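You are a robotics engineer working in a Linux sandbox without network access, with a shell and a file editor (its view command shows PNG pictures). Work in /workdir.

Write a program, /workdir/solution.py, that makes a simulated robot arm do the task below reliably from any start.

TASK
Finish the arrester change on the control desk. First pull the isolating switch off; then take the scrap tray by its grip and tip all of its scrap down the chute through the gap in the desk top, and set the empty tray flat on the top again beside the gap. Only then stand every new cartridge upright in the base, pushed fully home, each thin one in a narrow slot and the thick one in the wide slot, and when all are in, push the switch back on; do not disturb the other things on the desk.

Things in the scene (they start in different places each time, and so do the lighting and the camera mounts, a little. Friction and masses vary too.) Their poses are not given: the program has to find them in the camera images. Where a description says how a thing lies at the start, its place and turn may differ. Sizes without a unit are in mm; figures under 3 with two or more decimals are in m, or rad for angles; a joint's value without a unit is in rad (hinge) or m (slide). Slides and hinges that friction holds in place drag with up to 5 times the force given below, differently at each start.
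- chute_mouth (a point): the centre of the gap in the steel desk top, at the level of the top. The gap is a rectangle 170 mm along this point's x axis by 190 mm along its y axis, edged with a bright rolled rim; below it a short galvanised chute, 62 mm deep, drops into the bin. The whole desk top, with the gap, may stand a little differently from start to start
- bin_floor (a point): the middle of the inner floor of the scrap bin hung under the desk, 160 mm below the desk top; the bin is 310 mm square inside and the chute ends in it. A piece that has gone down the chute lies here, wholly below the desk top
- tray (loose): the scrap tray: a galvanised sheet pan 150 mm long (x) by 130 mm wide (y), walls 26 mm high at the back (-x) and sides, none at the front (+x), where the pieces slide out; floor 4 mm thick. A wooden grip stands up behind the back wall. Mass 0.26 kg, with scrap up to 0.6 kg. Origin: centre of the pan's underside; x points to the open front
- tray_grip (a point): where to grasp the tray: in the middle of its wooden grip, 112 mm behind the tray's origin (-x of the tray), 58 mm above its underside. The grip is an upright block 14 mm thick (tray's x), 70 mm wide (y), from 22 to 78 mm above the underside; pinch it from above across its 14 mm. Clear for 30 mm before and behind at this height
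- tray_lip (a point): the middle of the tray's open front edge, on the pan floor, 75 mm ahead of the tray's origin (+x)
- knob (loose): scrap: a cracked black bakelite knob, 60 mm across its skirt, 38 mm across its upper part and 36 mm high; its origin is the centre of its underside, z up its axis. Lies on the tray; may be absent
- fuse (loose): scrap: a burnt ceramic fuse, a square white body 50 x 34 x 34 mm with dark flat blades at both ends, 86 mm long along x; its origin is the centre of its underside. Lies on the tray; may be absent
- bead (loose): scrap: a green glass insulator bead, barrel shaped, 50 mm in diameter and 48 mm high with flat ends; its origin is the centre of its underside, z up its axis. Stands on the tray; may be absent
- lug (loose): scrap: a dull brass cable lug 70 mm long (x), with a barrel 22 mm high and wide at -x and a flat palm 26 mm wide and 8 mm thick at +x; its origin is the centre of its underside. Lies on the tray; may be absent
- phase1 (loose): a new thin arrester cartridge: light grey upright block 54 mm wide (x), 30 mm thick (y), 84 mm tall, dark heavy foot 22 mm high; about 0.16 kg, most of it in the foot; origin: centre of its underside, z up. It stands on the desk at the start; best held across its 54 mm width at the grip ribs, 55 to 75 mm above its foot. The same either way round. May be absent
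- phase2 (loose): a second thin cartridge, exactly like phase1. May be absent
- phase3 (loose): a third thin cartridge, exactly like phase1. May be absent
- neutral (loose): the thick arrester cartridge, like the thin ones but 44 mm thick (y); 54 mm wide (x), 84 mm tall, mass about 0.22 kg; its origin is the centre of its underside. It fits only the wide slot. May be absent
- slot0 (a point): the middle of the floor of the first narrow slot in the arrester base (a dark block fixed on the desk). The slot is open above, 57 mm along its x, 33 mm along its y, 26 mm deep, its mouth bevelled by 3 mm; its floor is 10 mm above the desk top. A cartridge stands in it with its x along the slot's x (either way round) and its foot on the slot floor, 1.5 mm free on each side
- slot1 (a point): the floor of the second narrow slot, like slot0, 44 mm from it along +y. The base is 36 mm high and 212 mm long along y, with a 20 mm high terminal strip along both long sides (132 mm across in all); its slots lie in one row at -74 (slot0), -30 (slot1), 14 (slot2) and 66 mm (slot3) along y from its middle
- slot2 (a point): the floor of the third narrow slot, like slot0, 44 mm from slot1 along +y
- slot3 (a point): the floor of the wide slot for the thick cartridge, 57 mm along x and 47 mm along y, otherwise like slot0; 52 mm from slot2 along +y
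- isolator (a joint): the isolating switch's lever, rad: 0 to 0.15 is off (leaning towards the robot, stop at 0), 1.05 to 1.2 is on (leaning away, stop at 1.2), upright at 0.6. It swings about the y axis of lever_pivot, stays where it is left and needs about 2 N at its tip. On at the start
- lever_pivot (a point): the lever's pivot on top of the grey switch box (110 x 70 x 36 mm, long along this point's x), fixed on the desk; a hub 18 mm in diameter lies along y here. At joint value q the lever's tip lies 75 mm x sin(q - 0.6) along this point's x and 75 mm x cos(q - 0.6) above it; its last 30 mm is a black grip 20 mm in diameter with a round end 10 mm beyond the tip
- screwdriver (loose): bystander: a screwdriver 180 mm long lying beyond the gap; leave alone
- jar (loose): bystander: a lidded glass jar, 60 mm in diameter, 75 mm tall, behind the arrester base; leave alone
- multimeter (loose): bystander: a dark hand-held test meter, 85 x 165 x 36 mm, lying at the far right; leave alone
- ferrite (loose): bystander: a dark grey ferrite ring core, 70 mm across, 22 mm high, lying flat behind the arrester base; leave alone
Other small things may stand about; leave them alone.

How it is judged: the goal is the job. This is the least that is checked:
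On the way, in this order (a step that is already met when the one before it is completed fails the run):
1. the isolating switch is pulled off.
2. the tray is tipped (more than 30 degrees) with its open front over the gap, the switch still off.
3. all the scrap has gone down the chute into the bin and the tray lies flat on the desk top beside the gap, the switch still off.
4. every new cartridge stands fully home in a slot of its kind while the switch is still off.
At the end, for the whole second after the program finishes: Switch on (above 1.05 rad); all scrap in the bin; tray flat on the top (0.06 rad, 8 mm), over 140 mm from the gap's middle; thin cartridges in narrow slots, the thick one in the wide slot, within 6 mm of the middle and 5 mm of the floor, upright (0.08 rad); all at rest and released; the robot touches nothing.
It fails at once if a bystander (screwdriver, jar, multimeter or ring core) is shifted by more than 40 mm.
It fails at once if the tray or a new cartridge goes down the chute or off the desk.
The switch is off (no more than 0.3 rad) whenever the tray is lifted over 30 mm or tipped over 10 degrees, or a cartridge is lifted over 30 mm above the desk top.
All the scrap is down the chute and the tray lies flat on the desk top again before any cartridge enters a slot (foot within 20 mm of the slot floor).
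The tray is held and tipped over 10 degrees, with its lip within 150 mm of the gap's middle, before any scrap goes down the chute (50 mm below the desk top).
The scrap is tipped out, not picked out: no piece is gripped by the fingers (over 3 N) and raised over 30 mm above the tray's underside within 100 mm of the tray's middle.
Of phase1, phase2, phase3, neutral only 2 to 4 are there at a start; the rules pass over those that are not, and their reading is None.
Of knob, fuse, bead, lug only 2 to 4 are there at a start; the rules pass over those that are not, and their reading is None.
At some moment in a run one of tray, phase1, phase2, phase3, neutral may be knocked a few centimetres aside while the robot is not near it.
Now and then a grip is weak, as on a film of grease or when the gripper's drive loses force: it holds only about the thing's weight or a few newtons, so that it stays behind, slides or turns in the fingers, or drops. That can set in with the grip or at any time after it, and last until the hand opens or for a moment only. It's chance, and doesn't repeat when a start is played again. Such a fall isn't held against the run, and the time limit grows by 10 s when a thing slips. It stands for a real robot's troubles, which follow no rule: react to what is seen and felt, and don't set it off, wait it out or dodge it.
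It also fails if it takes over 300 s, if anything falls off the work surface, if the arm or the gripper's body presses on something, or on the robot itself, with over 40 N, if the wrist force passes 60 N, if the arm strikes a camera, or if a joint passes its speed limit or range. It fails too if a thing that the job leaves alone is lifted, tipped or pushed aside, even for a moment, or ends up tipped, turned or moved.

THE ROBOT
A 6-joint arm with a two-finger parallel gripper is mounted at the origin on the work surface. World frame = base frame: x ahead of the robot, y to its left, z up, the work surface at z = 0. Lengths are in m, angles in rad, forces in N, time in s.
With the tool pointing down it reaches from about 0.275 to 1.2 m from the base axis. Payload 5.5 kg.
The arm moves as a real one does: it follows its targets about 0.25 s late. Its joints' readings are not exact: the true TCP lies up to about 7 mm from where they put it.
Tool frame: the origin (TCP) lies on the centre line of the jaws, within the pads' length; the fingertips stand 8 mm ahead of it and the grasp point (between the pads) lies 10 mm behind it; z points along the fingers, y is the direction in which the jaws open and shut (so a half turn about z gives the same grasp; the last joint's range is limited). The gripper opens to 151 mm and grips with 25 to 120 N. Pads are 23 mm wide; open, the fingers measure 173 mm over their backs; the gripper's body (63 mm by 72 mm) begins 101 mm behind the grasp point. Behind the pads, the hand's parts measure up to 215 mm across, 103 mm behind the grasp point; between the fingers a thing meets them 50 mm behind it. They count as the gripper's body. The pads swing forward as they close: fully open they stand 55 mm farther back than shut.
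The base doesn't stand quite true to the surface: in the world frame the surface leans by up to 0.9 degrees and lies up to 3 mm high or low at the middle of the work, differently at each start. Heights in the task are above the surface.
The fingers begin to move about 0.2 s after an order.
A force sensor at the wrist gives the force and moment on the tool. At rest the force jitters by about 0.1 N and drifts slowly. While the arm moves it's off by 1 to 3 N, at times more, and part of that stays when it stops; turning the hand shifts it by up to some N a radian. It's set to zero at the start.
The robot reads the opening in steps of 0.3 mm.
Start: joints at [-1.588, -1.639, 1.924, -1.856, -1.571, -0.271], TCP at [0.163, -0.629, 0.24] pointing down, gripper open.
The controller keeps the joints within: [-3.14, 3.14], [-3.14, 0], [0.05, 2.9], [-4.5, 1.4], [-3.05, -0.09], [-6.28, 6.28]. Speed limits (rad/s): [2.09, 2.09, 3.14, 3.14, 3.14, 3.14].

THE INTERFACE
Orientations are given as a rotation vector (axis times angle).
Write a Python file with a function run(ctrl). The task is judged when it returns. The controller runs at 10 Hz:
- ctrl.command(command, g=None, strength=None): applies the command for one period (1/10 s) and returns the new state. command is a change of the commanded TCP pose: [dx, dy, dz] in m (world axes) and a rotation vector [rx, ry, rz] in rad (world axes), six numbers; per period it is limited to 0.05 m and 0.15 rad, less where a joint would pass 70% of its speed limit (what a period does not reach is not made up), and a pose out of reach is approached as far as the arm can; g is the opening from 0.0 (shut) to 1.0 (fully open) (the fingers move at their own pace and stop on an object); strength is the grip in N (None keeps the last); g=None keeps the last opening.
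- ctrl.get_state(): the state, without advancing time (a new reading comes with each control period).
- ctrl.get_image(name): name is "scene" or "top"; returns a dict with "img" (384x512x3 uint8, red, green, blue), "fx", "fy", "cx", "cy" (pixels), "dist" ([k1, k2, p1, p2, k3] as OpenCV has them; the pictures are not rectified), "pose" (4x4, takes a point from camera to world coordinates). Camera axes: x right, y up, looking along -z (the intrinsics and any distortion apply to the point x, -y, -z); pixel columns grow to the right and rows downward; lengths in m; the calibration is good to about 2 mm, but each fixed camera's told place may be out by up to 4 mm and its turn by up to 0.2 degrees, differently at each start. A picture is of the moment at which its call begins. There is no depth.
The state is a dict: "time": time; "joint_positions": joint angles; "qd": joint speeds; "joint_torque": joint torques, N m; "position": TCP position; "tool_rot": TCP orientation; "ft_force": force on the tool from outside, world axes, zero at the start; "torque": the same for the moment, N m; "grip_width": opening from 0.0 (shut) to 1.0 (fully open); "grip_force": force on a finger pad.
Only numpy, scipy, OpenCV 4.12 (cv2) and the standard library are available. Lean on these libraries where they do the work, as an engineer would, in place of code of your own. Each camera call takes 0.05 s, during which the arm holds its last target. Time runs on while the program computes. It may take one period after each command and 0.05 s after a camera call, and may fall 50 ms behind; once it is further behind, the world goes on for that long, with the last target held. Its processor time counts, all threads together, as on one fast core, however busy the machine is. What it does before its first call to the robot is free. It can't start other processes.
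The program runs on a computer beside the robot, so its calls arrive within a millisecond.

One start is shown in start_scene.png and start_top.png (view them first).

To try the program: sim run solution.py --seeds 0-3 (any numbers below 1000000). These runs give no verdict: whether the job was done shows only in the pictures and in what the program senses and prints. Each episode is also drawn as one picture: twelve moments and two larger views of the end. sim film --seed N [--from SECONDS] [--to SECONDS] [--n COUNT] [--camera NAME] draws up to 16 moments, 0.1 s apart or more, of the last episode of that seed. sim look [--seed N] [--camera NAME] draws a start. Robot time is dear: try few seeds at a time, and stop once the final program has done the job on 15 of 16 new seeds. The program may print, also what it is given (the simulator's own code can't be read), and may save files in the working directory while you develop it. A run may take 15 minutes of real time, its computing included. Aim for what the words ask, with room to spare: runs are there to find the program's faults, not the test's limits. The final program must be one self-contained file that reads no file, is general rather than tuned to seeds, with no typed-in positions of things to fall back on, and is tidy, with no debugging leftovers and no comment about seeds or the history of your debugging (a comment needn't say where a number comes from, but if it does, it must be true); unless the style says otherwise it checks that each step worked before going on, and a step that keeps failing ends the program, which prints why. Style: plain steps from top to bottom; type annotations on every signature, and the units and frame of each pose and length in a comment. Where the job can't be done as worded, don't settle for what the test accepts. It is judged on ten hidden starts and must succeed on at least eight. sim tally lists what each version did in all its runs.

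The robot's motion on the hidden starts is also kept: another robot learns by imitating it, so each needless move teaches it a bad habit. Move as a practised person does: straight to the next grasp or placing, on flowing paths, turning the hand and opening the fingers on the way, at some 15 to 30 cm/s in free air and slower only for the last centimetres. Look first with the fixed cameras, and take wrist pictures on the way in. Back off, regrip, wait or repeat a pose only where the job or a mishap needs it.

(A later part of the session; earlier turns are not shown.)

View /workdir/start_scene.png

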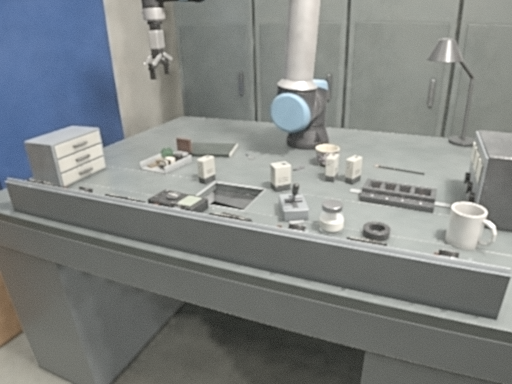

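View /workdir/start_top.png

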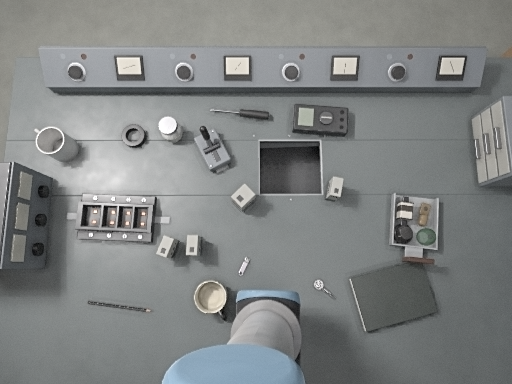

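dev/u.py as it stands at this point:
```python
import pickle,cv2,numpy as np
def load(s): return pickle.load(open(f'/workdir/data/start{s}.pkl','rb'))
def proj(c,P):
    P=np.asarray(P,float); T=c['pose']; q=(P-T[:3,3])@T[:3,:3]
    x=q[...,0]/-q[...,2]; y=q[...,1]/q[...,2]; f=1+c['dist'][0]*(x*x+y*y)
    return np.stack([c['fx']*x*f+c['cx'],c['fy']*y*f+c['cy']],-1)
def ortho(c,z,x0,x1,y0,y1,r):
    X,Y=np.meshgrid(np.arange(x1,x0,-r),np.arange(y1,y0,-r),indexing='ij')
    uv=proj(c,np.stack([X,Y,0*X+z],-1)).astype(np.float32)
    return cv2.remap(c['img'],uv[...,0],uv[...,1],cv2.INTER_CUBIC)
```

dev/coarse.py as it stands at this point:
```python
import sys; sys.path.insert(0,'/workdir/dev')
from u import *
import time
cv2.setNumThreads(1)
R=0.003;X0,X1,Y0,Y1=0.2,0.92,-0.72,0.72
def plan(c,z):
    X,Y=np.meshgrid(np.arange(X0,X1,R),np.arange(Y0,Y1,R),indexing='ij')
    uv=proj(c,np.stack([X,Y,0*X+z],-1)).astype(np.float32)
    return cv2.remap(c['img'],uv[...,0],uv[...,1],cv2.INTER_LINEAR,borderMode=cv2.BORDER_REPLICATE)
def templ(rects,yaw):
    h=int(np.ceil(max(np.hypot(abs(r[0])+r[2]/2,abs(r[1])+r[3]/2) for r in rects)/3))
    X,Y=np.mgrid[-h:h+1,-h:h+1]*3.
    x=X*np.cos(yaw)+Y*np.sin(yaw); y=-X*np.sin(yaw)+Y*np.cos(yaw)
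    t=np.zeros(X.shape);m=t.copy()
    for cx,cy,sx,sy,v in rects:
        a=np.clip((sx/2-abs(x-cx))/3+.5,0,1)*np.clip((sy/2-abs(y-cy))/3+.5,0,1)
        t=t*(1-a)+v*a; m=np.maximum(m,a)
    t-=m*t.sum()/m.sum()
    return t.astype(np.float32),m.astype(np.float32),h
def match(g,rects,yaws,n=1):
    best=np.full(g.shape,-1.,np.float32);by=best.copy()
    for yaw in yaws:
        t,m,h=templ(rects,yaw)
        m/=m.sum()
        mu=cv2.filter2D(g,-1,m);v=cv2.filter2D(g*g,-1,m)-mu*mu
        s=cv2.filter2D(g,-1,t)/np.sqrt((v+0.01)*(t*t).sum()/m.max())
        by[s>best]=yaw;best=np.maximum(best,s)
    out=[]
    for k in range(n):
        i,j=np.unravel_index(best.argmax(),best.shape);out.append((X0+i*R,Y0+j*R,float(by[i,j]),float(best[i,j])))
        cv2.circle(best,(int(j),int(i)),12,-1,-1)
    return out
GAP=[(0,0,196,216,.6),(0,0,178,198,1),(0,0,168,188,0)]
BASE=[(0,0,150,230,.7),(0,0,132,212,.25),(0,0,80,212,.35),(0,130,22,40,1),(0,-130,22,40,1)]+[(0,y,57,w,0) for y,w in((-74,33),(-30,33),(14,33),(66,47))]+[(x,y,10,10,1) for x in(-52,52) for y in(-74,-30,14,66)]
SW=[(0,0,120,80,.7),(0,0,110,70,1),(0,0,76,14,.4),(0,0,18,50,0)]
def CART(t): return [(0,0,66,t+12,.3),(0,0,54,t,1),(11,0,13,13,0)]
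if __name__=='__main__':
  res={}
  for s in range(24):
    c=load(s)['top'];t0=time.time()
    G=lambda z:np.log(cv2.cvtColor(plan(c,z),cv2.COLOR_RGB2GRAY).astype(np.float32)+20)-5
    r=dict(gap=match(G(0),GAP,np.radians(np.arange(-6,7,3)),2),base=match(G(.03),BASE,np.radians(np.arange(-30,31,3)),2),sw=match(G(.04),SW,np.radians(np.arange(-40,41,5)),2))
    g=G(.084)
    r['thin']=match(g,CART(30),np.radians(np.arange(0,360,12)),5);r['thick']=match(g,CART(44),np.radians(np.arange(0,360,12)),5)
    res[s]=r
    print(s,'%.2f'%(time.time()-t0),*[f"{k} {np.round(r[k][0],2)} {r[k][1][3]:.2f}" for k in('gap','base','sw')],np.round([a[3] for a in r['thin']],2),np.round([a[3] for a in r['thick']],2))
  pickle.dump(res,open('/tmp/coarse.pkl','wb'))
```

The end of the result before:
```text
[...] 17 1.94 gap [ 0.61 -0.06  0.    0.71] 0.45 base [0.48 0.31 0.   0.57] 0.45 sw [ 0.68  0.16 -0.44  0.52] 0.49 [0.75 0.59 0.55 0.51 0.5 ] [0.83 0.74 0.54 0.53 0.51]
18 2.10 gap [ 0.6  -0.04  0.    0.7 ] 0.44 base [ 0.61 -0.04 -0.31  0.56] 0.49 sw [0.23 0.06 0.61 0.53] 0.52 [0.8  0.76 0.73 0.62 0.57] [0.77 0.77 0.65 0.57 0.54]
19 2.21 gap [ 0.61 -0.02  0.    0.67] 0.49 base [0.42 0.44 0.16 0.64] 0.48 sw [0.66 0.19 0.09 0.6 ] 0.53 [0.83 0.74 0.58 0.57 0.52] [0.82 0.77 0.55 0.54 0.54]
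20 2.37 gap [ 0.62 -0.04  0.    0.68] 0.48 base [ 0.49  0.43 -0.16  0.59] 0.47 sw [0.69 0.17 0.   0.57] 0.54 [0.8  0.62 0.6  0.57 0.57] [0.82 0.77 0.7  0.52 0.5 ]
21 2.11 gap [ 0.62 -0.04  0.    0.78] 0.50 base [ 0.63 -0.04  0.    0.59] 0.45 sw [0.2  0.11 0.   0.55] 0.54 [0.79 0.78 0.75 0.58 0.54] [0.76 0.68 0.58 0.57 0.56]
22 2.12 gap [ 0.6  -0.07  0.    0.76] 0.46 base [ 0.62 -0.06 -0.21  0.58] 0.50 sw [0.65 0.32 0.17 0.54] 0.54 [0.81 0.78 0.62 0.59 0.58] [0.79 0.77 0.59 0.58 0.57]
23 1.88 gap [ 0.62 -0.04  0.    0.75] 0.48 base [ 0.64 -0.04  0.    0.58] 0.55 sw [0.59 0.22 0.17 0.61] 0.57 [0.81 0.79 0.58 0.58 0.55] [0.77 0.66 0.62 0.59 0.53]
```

```bash
cd /workdir; cat > dev/avg.py <<'E'
import sys; sys.path.insert(0,'/workdir/dev')
from u import *
from scipy.optimize import minimize
res=pickle.load(open('/tmp/coarse.pkl','rb'))
def crop(c,p,z,hx,hy,r):
    x,y=np.meshgrid(np.arange(hx,-hx-1e-9,-r),np.arange(hy,-hy-1e-9,-r),indexing='ij')
    X=p[0]+x*np.cos(p[2])-y*np.sin(p[2]);Y=p[1]+x*np.sin(p[2])+y*np.cos(p[2])
    uv=proj(c,np.stack([X,Y,0*X+z],-1)).astype(np.float32)
    return cv2.remap(c['img'],uv[...,0],uv[...,1],cv2.INTER_CUBIC).astype(np.float32)
def hp(i):
    g=np.log(i.mean(2)+20);g=g-cv2.GaussianBlur(g,(0,0),6);return g/g.std()
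def avg(items,z,hx,hy,r,name):
    cs=[load(s)['top'] for s,p in items];ps=[np.array(p[:3]) for s,p in items]
    for it in range(2):
        m=np.mean([hp(crop(c,p,z,hx,hy,.0015)) for c,p in zip(cs,ps)],0)
        ps=[p+minimize(lambda d:-(hp(crop(c,p+d*[.002,.002,.03],z,hx,hy,.0015))*m).mean(),np.zeros(3),method='Powell',options=dict(xtol=.02,ftol=1e-4)).x*[.002,.002,.03] for c,p in zip(cs,ps)]
    m=np.mean([crop(c,p,z,hx,hy,r) for c,p in zip(cs,ps)],0)
    m=np.clip((m-30)*1.3,0,255).astype(np.uint8)[:,:,::-1].copy()
    for k in range(-20,21):
        a=int(round((hx-k*.01)/r));b=int(round((hy-k*.01)/r))
        cv2.line(m,(0,a),(12,a),(0,0,255));cv2.putText(m,str(k*10),(14,a+4),0,.35,(0,0,255))
        cv2.line(m,(b,0),(b,12),(0,0,255));cv2.putText(m,str(k*10),(b-10,24),0,.35,(0,0,255))
    return m
b=avg([(s,res[s]['base'][0]) for s in (0,4,8,10,11,12,16,17,19,20)],.036,.09,.17,.00025,'base')
w=avg([(s,res[s]['sw'][0]) for s in (0,2,4,5,6,8,9,10,11,12,13,14,15,16,17,19,20,23)],.036,.09,.07,.00025,'sw')
c=avg([(s,p) for s in res for p in res[s]['thin'] if p[3]>.8],.084,.045,.045,.000125,'c')
top=np.hstack([w,c]);W=max(top.shape[1],b.shape[1]);pad=lambda i:np.pad(i,((0,0),(0,W-i.shape[1]),(0,0)))
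cv2.imwrite('/tmp/a.png',np.vstack([pad(top),pad(b)]))
E
python3 dev/avg.py
```

View /tmp/a.png

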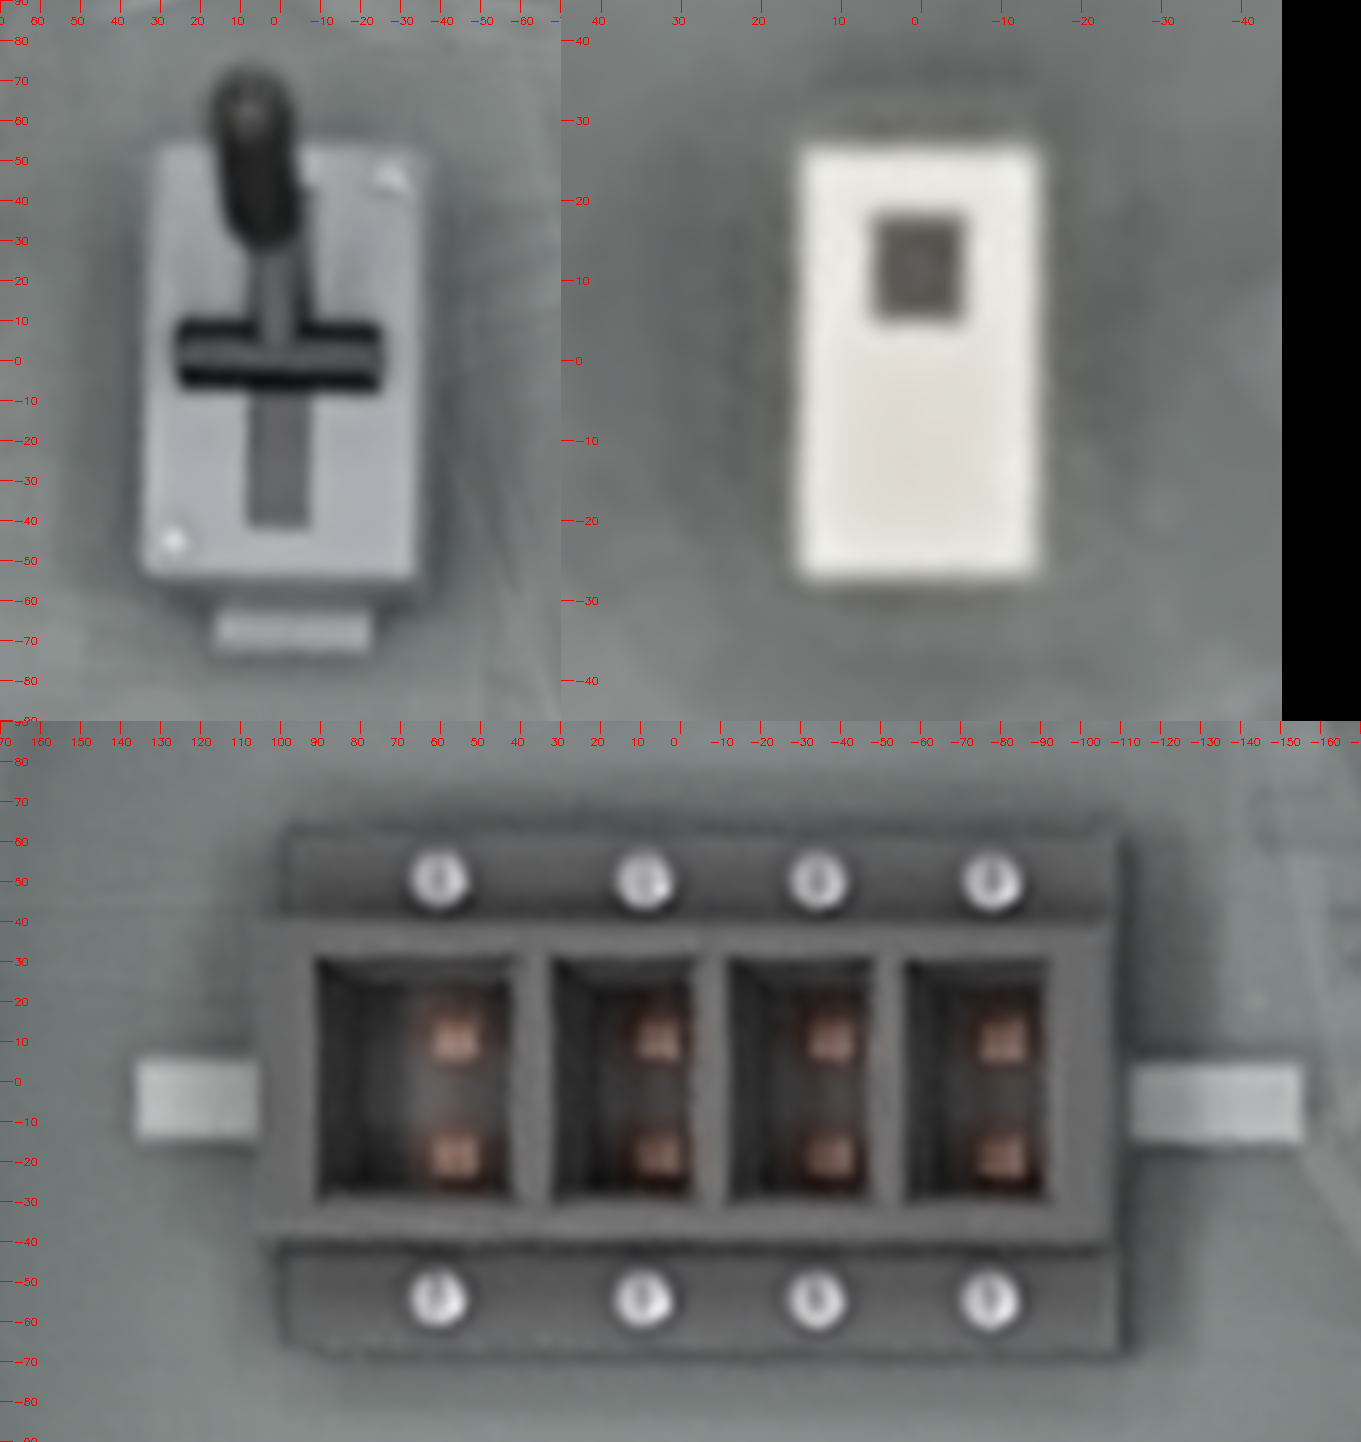

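```bash
cd /workdir; cat > dev/p1_vision.py <<'E'
"""Arrester change on the control desk.

Frames: "world" is the robot's base frame. "Desk" is the world frame leaned and lifted a
little so that the desk top is its plane z = 0; everything outside class Arm is in it.
A pose is a 4x4 matrix that takes a point from a thing's own frame to the desk frame.
Lengths are in m, angles in rad, forces in N and times in s unless a comment says otherwise.
"""
from __future__ import annotations

from dataclasses import dataclass, replace
from functools import cached_property
from itertools import product
from typing import Any, Callable, Iterator, Sequence

import cv2
import numpy as np
from scipy.ndimage import gaussian_filter1d, maximum_filter
from scipy.spatial.transform import Rotation

Array = np.ndarray
Vector = Sequence[float] | np.ndarray
MM = 0.001
X, Y, Z = np.eye(3)


class Failure(Exception):
    """A step keeps failing, so the job ends."""


# ---------------------------------------------------------------------------- geometry

def make_pose(position: Vector = (0, 0, 0), turn: Vector = (0, 0, 0)) -> Array:
    """Pose from a position (m) and a rotation vector (rad), both in the parent frame."""
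    pose = np.eye(4)
    pose[:3, :3] = cv2.Rodrigues(np.asarray(turn, float))[0]
    pose[:3, 3] = position
    return pose


def level_pose(x: float, y: float, z: float, yaw: float) -> Array:
    """Upright pose at x, y, z (m), turned by yaw (rad) about the parent's z axis."""
    return make_pose((x, y, z), yaw * Z)


def inverse(pose: Array) -> Array:
    return np.linalg.inv(pose)


def apply(pose: Array, points: Vector) -> Array:
    """Points (m) taken from the pose's own frame to its parent frame."""
    return np.asarray(points) @ pose[:3, :3].T + pose[:3, 3]


def yaw_of(pose: Array) -> float:
    """Heading (rad) of the pose's x axis."""
    return float(np.arctan2(pose[1, 0], pose[0, 0]))


def wrap(angle: float) -> float:
    return (angle + np.pi) % (2 * np.pi) - np.pi


def unit(vectors: Array) -> Array:
    return vectors / (np.linalg.norm(vectors, axis=-1, keepdims=True) + 1e-12)


# ---------------------------------------------------------------------------- models of the things

# How an edge looks: the face inside it is brighter, darker, either, or redder; or it is a bright line.
BRIGHT, DARK, EITHER, RED, LINE = range(5)


@dataclass(frozen=True, eq=False)
class Shape:
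    """What the cameras can see of a thing, in m in the thing's own frame."""
    edges: Array    # a row per edge sample: point, outward direction, face normal, silhouette only?, look
    boxes: Array    # (n, 2, 3) low and high corners of its solid parts


@dataclass(frozen=True, eq=False)
class Thing:
    shape: Shape
    pose: Array     # own frame to desk frame, m


def face(centre: Vector, size: Vector, normal: Array, look: int, sides: Sequence[Array] = (),
         silhouette: bool = False, spacing: float = 7.0) -> Array:
    """Edge samples round an axis-aligned rectangle given in mm in the thing's frame.

    `sides` picks edges by their outward direction. Silhouette edges count only while the
    face beyond them is turned away from the camera.
    """
    rows = []
    for out in sides or [s * axis for axis in (X, Y, Z) for s in (1, -1) if not axis @ normal]:
        along = np.cross(normal, out)
        length = abs(along) @ size
        count = max(2, round(length / spacing))
        for offset in ((np.arange(count) + 0.5) / count - 0.5) * (length - 2):
            point = np.add(centre, out * size / 2) + along * offset
            rows.append([*(point * MM), *out, *normal, silhouette, look])
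    return np.array(rows)


def block_outline(centre: Vector, size: Vector, look: int, sides: Sequence[Array]) -> Array:
    """Silhouette edges of the four upright faces of a block given in mm in the thing's frame."""
    return np.vstack([
        face(np.add(centre, normal * size / 2), size, normal, look,
             [out for out in sides if not out @ normal], silhouette=True)
        for normal in (X, -X, Y, -Y)])


def make_shape(edges: Sequence[Array], blocks: Sequence[tuple[Vector, Vector]]) -> Shape:
    """Shape from edge samples and (centre, size) blocks in mm in the thing's frame."""
    boxes = [[np.subtract(c, np.divide(s, 2)), np.add(c, np.divide(s, 2))] for c, s in blocks]
    return Shape(np.vstack(edges), np.reshape(boxes, (-1, 2, 3)) * MM)


def cartridge_shape(thickness: float) -> Shape:
    """A cartridge of the given thickness (mm): light body, dark foot, dark window on top."""
    around = (X, -X, Y, -Y)
    body, foot = (54, thickness, 62), (54, thickness, 22)
    return make_shape(
        [face((0, 0, 84), body, Z, BRIGHT),
         face((12, 0, 84), (14, 12, 0), Z, DARK, spacing=4),
         face((0, 0, 0), foot, -Z, DARK, silhouette=True),
         block_outline((0, 0, 53), body, EITHER, (*around, Z)),
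         block_outline((0, 0, 11), foot, DARK, (*around, -Z)),
         *[face(n * foot / 2 + 11 * Z, foot, n, DARK, [Z]) for n in around]],
        [((0, 0, 42), (54, thickness, 84))])


SLOT_Y = (-74, -30, 14, 66)         # mm along the base's y axis; the last slot is the wide one
SLOT_FLOOR = 0.010                  # m above the desk top
BASE_TOP = 0.036                    # m above the desk top
PIVOT_HEIGHT = 0.040                # m, the lever's pivot above the desk top
LEVER_LENGTH, LEVER_RADIUS = 0.075, 0.010       # m, pivot to tip; the black grip
GAP_HALF = np.array([0.085, 0.095])             # m, along the gap's x and y
TRAY_GRIP = np.array([-0.112, 0.0, 0.058])      # m, tray frame
TRAY_LIP = np.array([0.075, 0.0, 0.004])        # m, tray frame

THIN, THICK = cartridge_shape(30), cartridge_shape(44)
GAP = make_shape([face((0, 0, 1), (174, 194, 0), Z, LINE, spacing=10)], [])
BASE = make_shape(
    [*[face((0, y, 36), (63, 53 if y == SLOT_Y[3] else 39, 0), Z, DARK, spacing=12) for y in SLOT_Y],
     *[face((x, y, 22), (13, 13, 0), Z, BRIGHT) for x in (-53, 53) for y in SLOT_Y],
     *[face((0, y, 2), (21, 42, 0), Z, BRIGHT, (X, -X, np.sign(y) * Y), spacing=10) for y in (-127, 127)],
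     face((0, 0, 36), (80, 212, 0), Z, DARK, (Y, -Y), silhouette=True, spacing=10),
     face((0, 0, 20), (132, 212, 0), Z, DARK, (X, -X), silhouette=True, spacing=20),
     block_outline((0, 0, 10), (132, 212, 20), DARK, (X, -X, Y, -Y))],
    [((0, 0, 18), (80, 212, 36)), ((0, 0, 10), (132, 212, 20))])
SWITCH = make_shape(
    [face((0, 0, 36), (110, 70, 0), Z, EITHER, spacing=10),
     face((-28, 0, 36), (28, 16, 0), Z, DARK, (-X, Y, -Y), spacing=5),
     *[face((0, y, 40), (18, 17, 0), Z, DARK, (X, -X, np.sign(y) * Y), spacing=4) for y in (-17.5, 17.5)],
     block_outline((0, 0, 18), (110, 70, 36), EITHER, (X, -X, Y, -Y))],
    [((0, 0, 18), (110, 70, 36))])
TRAY = make_shape(
    [face((0, 0, 26), (146, 126, 0), Z, LINE, (-X, Y, -Y)),
     face((0, 0, 4), (150, 120, 0), Z, BRIGHT, [X], spacing=12),
     face((-112, 0, 78), (14, 70, 0), Z, RED, silhouette=True, spacing=5),
     block_outline((-112, 0, 50), (14, 70, 56), RED, (X, -X, Y, -Y, Z, -Z))],
    [((0, 0, 2), (150, 130, 4)), ((-73, 0, 13), (4, 130, 26)), ((0, 63, 13), (150, 4, 26)),
     ((0, -63, 13), (150, 4, 26)), ((-112, 0, 50), (14, 70, 56))])


def lever_shape() -> Shape:
    """The lever's black grip; origin at the pivot, z along the lever."""
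    return make_shape([block_outline((0, 0, 62), (18, 19, 40), DARK, (X, -X, Y, -Y, Z))],
                      [((0, 0, 62), (18, 19, 44))])


LEVER = lever_shape()


def lever_at(switch: Thing, angle: float) -> Thing:
    """The lever at the given joint value (rad)."""
    return Thing(LEVER, switch.pose @ make_pose(PIVOT_HEIGHT * Z, (angle - 0.6) * Y))


# ---------------------------------------------------------------------------- vision

@dataclass(frozen=True, eq=False)
class View:
    """One picture with its calibration."""
    shot: dict[str, Any]    # as the controller gives it
    pose: Array             # camera to desk frame, m
    arm: Array              # (n, 4) centres and radii of balls that cover the arm, m, desk frame

    @cached_property
    def channels(self) -> Array:
        """Brightness and redness of every pixel."""
        weights = np.array([[0.3, 0.5, 0.2], [2.0, -1.5, -0.5]])
        return cv2.transform(self.shot["img"].astype(np.float32), weights)

    def pixels(self, points: Array) -> Array:
        """Pixel (column, row) of points given in m in the camera frame."""
        flat = points[..., :2] / points[..., 2:] * (-1, 1)
        square = (flat ** 2).sum(-1, keepdims=True)
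        k1, k2, _, _, k3 = self.shot["dist"]
        flat = flat * (1 + square * (k1 + square * (k2 + square * k3)))
        return flat * (self.shot["fx"], self.shot["fy"]) + (self.shot["cx"], self.shot["cy"])

    def project(self, points: Vector) -> Array:
        """Pixel (column, row) of points given in m in the desk frame."""
        return self.pixels(apply(inverse(self.pose), points))

    def locate(self, pixel: Vector, height: float) -> Array:
        """The point (m, desk frame) seen at a pixel, given its height (m) above the desk top."""
        shot = self.shot
        matrix = np.array([[shot["fx"], 0, shot["cx"]], [0, shot["fy"], shot["cy"]], [0, 0, 1]])
        u, v = cv2.undistortPoints(np.array([[pixel]], float), matrix, shot["dist"])[0, 0]
        ray, eye = self.pose[:3, :3] @ (u, -v, -1), self.pose[:3, 3]
        return eye + ray * (height - eye[2]) / ray[2]

    def sample(self, pixels: Array) -> Array:
        """Brightness and redness at an (n, m, 2) array of pixels."""
        return cv2.remap(self.channels, pixels.astype(np.float32), None, cv2.INTER_CUBIC,
                         borderMode=cv2.BORDER_REPLICATE)

    def sees(self, points: Array, things: Sequence[Thing]) -> Array:
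        """Which of the points (m, desk frame) neither the arm nor the things hide."""
        eye = self.pose[:3, 3]
        rays = unit(eye - points)
        to_ball = self.arm[:, None, :3] - points
        ahead = np.maximum((to_ball * rays).sum(-1), 0)
        clear = ((to_ball ** 2).sum(-1) - ahead ** 2 > self.arm[:, 3:] ** 2).all(0)
        for thing in things:
            start = apply(inverse(thing.pose), points + 3 * MM * rays)
            hits = (thing.shape.boxes[:, :, None] - start) / (rays @ thing.pose[:3, :3] + 1e-9)
            enter, leave = hits.min(1).max(-1), hits.max(1).min(-1)
            clear &= (leave < np.maximum(enter, 0)).all(0)
        return clear

    def edges_of(self, thing: Thing, others: Sequence[Thing] = ()) -> Array:
        """The edge samples of a thing that show in this picture."""
        edges = thing.shape.edges
        rays = unit(apply(inverse(thing.pose), self.pose[:3, 3]) - edges[:, :3])
        facing, beyond = (edges[:, 6:9] * rays).sum(1), (edges[:, 3:6] * rays).sum(1)
        edges = edges[(facing > 0.2) & ((edges[:, 9] == 0) | (beyond < 0.03))]
        return edges[self.sees(apply(thing.pose, edges[:, :3]), [thing, *others])]

    def trace(self, edges: Array, to_camera: Array) -> tuple[Array, Array]:
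        """Pixels of edge samples and their outward unit normals in the picture."""
        point, out = edges[:, :3], edges[:, 3:6]
        probes = np.stack([point, point + MM * np.cross(edges[:, 6:9], out), point + MM * out])
        pixel, along, outward = self.pixels(apply(to_camera, probes))
        normal = unit((along - pixel)[:, ::-1] * (1, -1))
        return pixel, normal * np.sign((normal * (outward - pixel)).sum(1, keepdims=True))


def edge_fields(channels: Array) -> Array:
    """Nine maps of edge direction, nearly free of the lighting; `edge_weights` combines them."""
    bright = cv2.GaussianBlur(np.log(np.maximum(channels[..., 0], 0) + 25), (0, 0), 0.6)
    red = cv2.GaussianBlur(channels[..., 1], (0, 0), 0.8)
    fields = []
    for image, floor in ((bright, 0.035), (red, 5.0)):
        gx, gy = (cv2.Sobel(image, -1, *order, scale=1 / 8) for order in ((1, 0), (0, 1)))
        size = np.sqrt(gx * gx + gy * gy + floor ** 2)
        fields += [gx / size, gy / size]
    fields += [fields[0] ** 2 - fields[1] ** 2, 2 * fields[0] * fields[1]]
    xx, xy, yy = (cv2.Sobel(bright, -1, *order, scale=1 / 4) for order in ((2, 0), (1, 1), (0, 2)))
    size = np.sqrt(xx * xx + 2 * xy * xy + yy * yy + 0.05 ** 2)
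    return np.stack(fields + [xx / size, xy / size, yy / size])


def edge_weights(edges: Array, normal: Array) -> Array:
    """For each edge sample, the mix of the nine fields that gives 1 on a perfect match."""
    look, (u, v) = edges[:, 10], normal.T
    step = (look == DARK) * 1.0 - (look == BRIGHT)
    red, either, line = (look == RED) * 1.0, (look == EITHER) * 1.0, (look == LINE) * 1.0
    return np.stack([step * u, step * v, -red * u, -red * v, either * (u * u - v * v), either * 2 * u * v,
                     -line * u * u, -line * 2 * u * v, -line * v * v], 1).astype(np.float32)


def match_maps(view: View, guesses: Sequence[Thing], reach: int, others: Sequence[Thing] = ()) -> Array:
    """Match (1 is perfect) of each guess when shifted by up to `reach` pixels each way in the picture."""
    traces = []
    for guess in guesses:
        edges = view.edges_of(guess, others)
        pixel, normal = view.trace(edges, inverse(view.pose) @ guess.pose)
        traces.append((np.rint(pixel).astype(int), edge_weights(edges, normal)))
    side = 2 * reach + 1
    maps = np.zeros((len(guesses), side, side), np.float32)
    every = np.vstack([pixel for pixel, _ in traces])
    if len(every):
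        low, high = every.min(0) - reach - 3, every.max(0) + reach + 4
        grid = np.stack(np.meshgrid(np.arange(low[0], high[0]), np.arange(low[1], high[1])), -1)
        crop = cv2.remap(view.channels, grid.astype(np.int16), None, cv2.INTER_NEAREST,
                         borderMode=cv2.BORDER_REPLICATE)
        windows = np.lib.stride_tricks.sliding_window_view(edge_fields(crop), (side, side), (1, 2))
        for result, (pixel, weights) in zip(maps, traces):
            sample, field = np.nonzero(weights)
            column, row = (pixel[sample] - low - reach).T
            result[:] = np.tensordot(weights[sample, field], windows[field, row, column], 1) / (len(pixel) + 4)
    return maps


def search(view: View, guesses: Sequence[Thing], reach: int, height: float, count: int = 1,
           others: Sequence[Thing] = ()) -> list[tuple[float, Thing]]:
    """The best matches found by sliding the guesses, all at one place, over the desk.

    `reach` is in pixels; `height` (m above the desk top) is where most of the edges are.
    """
    maps = match_maps(view, guesses, reach, others)
    best = maps.max(0)
    rows, columns = np.nonzero(best == maximum_filter(best, 9))
    anchor = np.array([*guesses[0].pose[:2, 3], height])
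    found = []
    for peak in np.argsort(-best[rows, columns])[:count]:
        row, column = rows[peak], columns[peak]
        guess = guesses[maps[:, row, column].argmax()]
        shift = view.locate(view.project(anchor) + (column - reach, row - reach), height) - anchor
        found.append((float(best[row, column]), replace(guess, pose=make_pose(shift) @ guess.pose)))
    return found


def match(view: View, thing: Thing, others: Sequence[Thing] = ()) -> float:
    """How well (1 is perfect) the picture shows the thing where it is believed to be."""
    return float(match_maps(view, [thing], 0, others).max())


def edge_offsets(view: View, edges: Array, pixel: Array, normal: Array, reach: float) -> tuple[Array, Array]:
    """How far (pixels) along its normal each edge sample's edge really is, and a weight for that."""
    half = int(2 * reach) + 1
    steps = np.arange(-half - 3, half + 4) * 0.5
    profile = view.sample(pixel[:, None] + steps[:, None] * normal[:, None])
    look = edges[:, 10:]
    value = gaussian_filter1d(np.where(look == RED, profile[..., 1], profile[..., 0]), 0.8, axis=1)
    fall = value[:, 2:-4] - value[:, 4:-2]
    ridge = value[:, 3:-3] - (value[:, :-6] + value[:, 6:]) / 2
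    response = np.select([look == DARK, look == EITHER, look == LINE], [-fall, abs(fall), ridge], fall)
    before, here, after = response[:, :-2], response[:, 1:-1], response[:, 2:]
    steps = steps[4:-4]
    peaks = np.where((here >= before) & (here > after), np.maximum(here, 0), 0)
    pick = np.arange(len(edges)), (peaks * np.exp(-(steps / reach) ** 2)).argmax(1)
    bend = np.maximum(2 * here - before - after, 1e-6)[pick]
    offset = steps[pick[1]] + np.clip(0.25 * (after - before)[pick] / bend, -0.25, 0.25)
    return offset, peaks[pick] ** 2 / (peaks[pick] ** 2 + 12.0 ** 2)


def fit(pairs: Sequence[tuple[View, Array]], place: Callable[[Array], list[Array]], spread: Array,
        start: Array | None = None) -> Array:
    """Parameters that lay model edges on the pictures' edges, by robust Gauss-Newton steps.

    `pairs` holds a view and edge samples; `place` gives each pair's thing-to-camera pose for
    a parameter vector; `spread` is each parameter's expected size about zero (m or rad).
    """
    def trace_all(values: Array) -> list[tuple[Array, Array]]:
        return [view.trace(edges, pose) for (view, edges), pose in zip(pairs, place(values))]

    def pixels_all(values: Array) -> Array:
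        return np.vstack([view.pixels(apply(pose, edges[:, :3])) for (view, edges), pose in zip(pairs, place(values))])

    values = np.zeros(len(spread)) if start is None else start.copy()
    normal, here = np.vstack([normal for _, normal in trace_all(values)]), pixels_all(values)
    slopes = np.stack([((pixels_all(values + step) - here) * normal).sum(1) / 1e-5
                       for step in 1e-5 * np.eye(len(values))], 1)
    for reach in (2.5, 2.0, 1.5, 1.5):
        found = [edge_offsets(view, edges, *trace, reach)
                 for (view, edges), trace in zip(pairs, trace_all(values)) if len(edges)]
        offset, trust = (np.concatenate(column) for column in zip(*found))
        step = np.zeros(len(values))
        for scale in (reach / 2, reach / 3, reach / 4):
            weight = trust / (1 + ((offset - slopes @ step) / scale) ** 2) ** 2 / 0.5 ** 2
            step = np.linalg.solve(slopes.T * weight @ slopes + np.diag(spread ** -2.0),
                                   slopes.T * weight @ offset - values / spread ** 2)
        values += step
    return values


def slid(thing: Thing, step: Vector) -> Thing:
    """The thing moved over the desk by x, y (m, desk frame) and turned by a yaw (rad) on the spot."""
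    pose = make_pose(turn=step[2] * Z) @ thing.pose
    pose[:3, 3] = thing.pose[:3, 3] + (step[0], step[1], 0)
    return replace(thing, pose=pose)


def settle(views: Sequence[View], thing: Thing, others: Sequence[Thing] = ()) -> Thing:
    """A thing on the desk, its place and yaw refined against the pictures."""
    pairs = [(view, view.edges_of(thing, others)) for view in views]
    if not any(len(edges) for _, edges in pairs):
        return thing
    return slid(thing, fit(pairs, lambda step: [inverse(view.pose) @ slid(thing, step).pose for view in views],
                           np.array([0.008, 0.008, 0.15])))


def turned(shape: Shape, x: float, y: float, limit: float, step: float) -> list[Thing]:
    """Guesses standing at x, y (m, desk frame), with yaws from -limit to limit (degrees)."""
    return [Thing(shape, level_pose(x, y, 0, yaw)) for yaw in np.radians(np.arange(-limit, limit + 1, step))]


def scan(top: View, shape: Shape, height: float, limit: float, step: float,
         count: int = 1) -> list[tuple[float, Thing]]:
    """The best matches of an upright shape all over the desk in front of the robot, best first."""
    found = []
    for x, y in product((0.42, 0.68), (-0.42, -0.14, 0.14, 0.42)):      # m, desk frame: middles of the tiles
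        found += search(top, turned(shape, x, y, limit, step), 54, height, count)
    return sorted(found, key=lambda entry: -entry[0])
E
cat > dev/t1.py <<'E'
import sys,time; sys.path.insert(0,'/workdir/dev')
import os; os.environ['OPENBLAS_NUM_THREADS']='1'
from u import load
from p1_vision import *
cv2.setNumThreads(1)
f=lambda e:'%.2f(%.2f %.2f %.0f)'%(e[0],*e[1].pose[:2,3],np.degrees(yaw_of(e[1].pose)))
def dist(l,n):
    o=[]
    for e in l:
        if all(np.linalg.norm(e[1].pose[:2,3]-k[1].pose[:2,3])>.04 for k in o): o.append(e)
    return o[:n]
for s in range(24):
    d=load(s);top=View(d['top'],d['top']['pose'],np.zeros((0,4)))
    t=time.time()
    out=[]
    for sh,h,l,st in((GAP,0,6,2),(BASE,.028,30,3),(SWITCH,.036,42,6)):
        r=dist(scan(top,sh,h,l,st,2),2);out+=[f(r[0]),'%.2f'%r[1][0]]
    t1=time.time()
    r=dist(sorted(scan(top,THIN,.084,174,12,4)+scan(top,THICK,.084,174,12,4),key=lambda e:-e[0]),6)
    print(s,*out,'|',*['%.2f%s'%(e[0],'K' if e[1].shape is THICK else '') for e in r],'%.2f %.2f'%(t1-t,time.time()-t1))
E
python3 dev/t1.py
```

```text
0 0.71(0.62 -0.06 0) 0.49 0.71(0.55 0.40 3) 0.41 0.72(0.60 0.22 18) 0.46 | 0.85 0.85 0.57K 0.53K 0.53 0.52 0.58 0.31
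1 0.62(0.61 -0.01 0) 0.53 0.68(0.45 0.43 9) 0.37 0.68(0.60 0.21 24) 0.49 | 0.86K 0.83 0.82 0.80 0.55 0.52 0.54 0.32
2 0.79(0.61 -0.06 0) 0.41 0.72(0.45 0.35 -6) 0.38 0.77(0.64 0.08 0) 0.46 | 0.86 0.84 0.82 0.58 0.57 0.55 0.56 0.35
3 0.64(0.62 -0.08 0) 0.47 0.74(0.48 0.36 12) 0.39 0.72(0.58 0.16 18) 0.51 | 0.85 0.84 0.82K 0.81 0.62 0.51K 0.64 0.34
4 0.47(0.78 -0.06 0) 0.46 0.67(0.41 0.33 9) 0.39 0.71(0.69 0.09 -18) 0.42 | 0.86 0.85 0.63 0.58K 0.55K 0.54 0.59 0.34
5 0.61(0.62 -0.03 0) 0.42 0.69(0.49 0.44 0) 0.41 0.73(0.64 0.24 6) 0.45 | 0.86 0.84K 0.83 0.70 0.55 0.51 0.51 0.31
6 0.73(0.61 -0.06 0) 0.45 0.77(0.54 0.39 6) 0.38 0.74(0.61 0.11 -18) 0.46 | 0.85 0.84 0.84K 0.57 0.57 0.56K 0.38 0.25
7 0.79(0.61 -0.03 0) 0.39 0.62(0.41 0.31 -12) 0.38 0.71(0.56 0.24 0) 0.47 | 0.86 0.85 0.82K 0.65K 0.61 0.55 0.41 0.29
8 0.80(0.60 -0.02 0) 0.42 0.70(0.58 0.35 0) 0.37 0.75(0.67 0.10 -24) 0.43 | 0.86 0.86 0.84 0.55 0.54K 0.52 0.44 0.29
9 0.56(0.63 -0.06 0) 0.46 0.65(0.52 0.42 9) 0.41 0.74(0.61 0.13 0) 0.48 | 0.86 0.80K 0.58 0.57K 0.53 0.52K 0.43 0.28
10 0.50(0.78 -0.02 0) 0.46 0.72(0.53 0.35 6) 0.39 0.67(0.67 0.13 6) 0.48 | 0.84 0.81K 0.66 0.57 0.54K 0.54K 0.47 0.28
11 0.70(0.59 -0.05 0) 0.41 0.71(0.43 0.32 -9) 0.41 0.74(0.60 0.21 -18) 0.48 | 0.85 0.84K 0.60K 0.59 0.58 0.57K 0.37 0.28
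12 0.79(0.60 -0.02 0) 0.52 0.78(0.47 0.40 6) 0.46 0.70(0.55 0.24 0) 0.42 | 0.86 0.84 0.53K 0.52K 0.52K 0.50 0.42 0.29
13 0.68(0.61 -0.06 0) 0.49 0.79(0.54 0.37 -9) 0.42 0.73(0.67 0.14 12) 0.44 | 0.87 0.82K 0.61 0.57 0.54 0.54K 0.41 0.28
14 0.77(0.62 -0.06 0) 0.47 0.67(0.55 0.36 9) 0.39 0.76(0.66 0.14 6) 0.44 | 0.86 0.85 0.67 0.54 0.53K 0.51 0.49 0.32
15 0.70(0.61 -0.03 0) 0.50 0.60(0.55 0.36 6) 0.38 0.72(0.65 0.17 6) 0.40 | 0.83K 0.63 0.61 0.55 0.54 0.50 0.48 0.32
16 0.70(0.61 -0.06 0) 0.52 0.80(0.45 0.42 12) 0.47 0.81(0.63 0.24 -6) 0.41 | 0.84 0.81 0.54K 0.52 0.52K 0.52 0.47 0.33
17 0.41(0.61 -0.08 0) 0.37 0.84(0.48 0.31 0) 0.45 0.82(0.68 0.16 -24) 0.45 | 0.85 0.83K 0.59K 0.56 0.53 0.53 0.41 0.32
18 0.72(0.60 -0.04 0) 0.47 0.66(0.45 0.46 -9) 0.23 0.75(0.65 0.25 -6) 0.43 | 0.86 0.83K 0.82 0.81 0.56 0.55 0.36 0.28
19 0.69(0.61 -0.02 -2) 0.49 0.80(0.42 0.44 9) 0.45 0.70(0.66 0.19 0) 0.44 | 0.85 0.84 0.82K 0.55K 0.53 0.49 0.51 0.35
20 0.85(0.62 -0.04 0) 0.48 0.78(0.49 0.42 -9) 0.44 0.80(0.69 0.17 0) 0.43 | 0.83 0.83K 0.57K 0.54K 0.52K 0.52K 0.51 0.32
21 0.74(0.62 -0.04 0) 0.44 0.53(0.55 0.25 0) 0.37 0.69(0.70 0.16 0) 0.45 | 0.86 0.84 0.83 0.62 0.58K 0.57 0.50 0.31
22 0.66(0.61 -0.07 0) 0.47 0.65(0.65 0.25 9) 0.37 0.72(0.69 0.06 -24) 0.44 | 0.85 0.83K 0.83 0.57 0.53K 0.49K 0.47 0.31
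23 0.78(0.62 -0.05 0) 0.51 0.75(0.44 0.40 -6) 0.41 0.71(0.59 0.22 6) 0.41 | 0.85 0.83 0.82K 0.53 0.53 0.52 0.49 0.31
```

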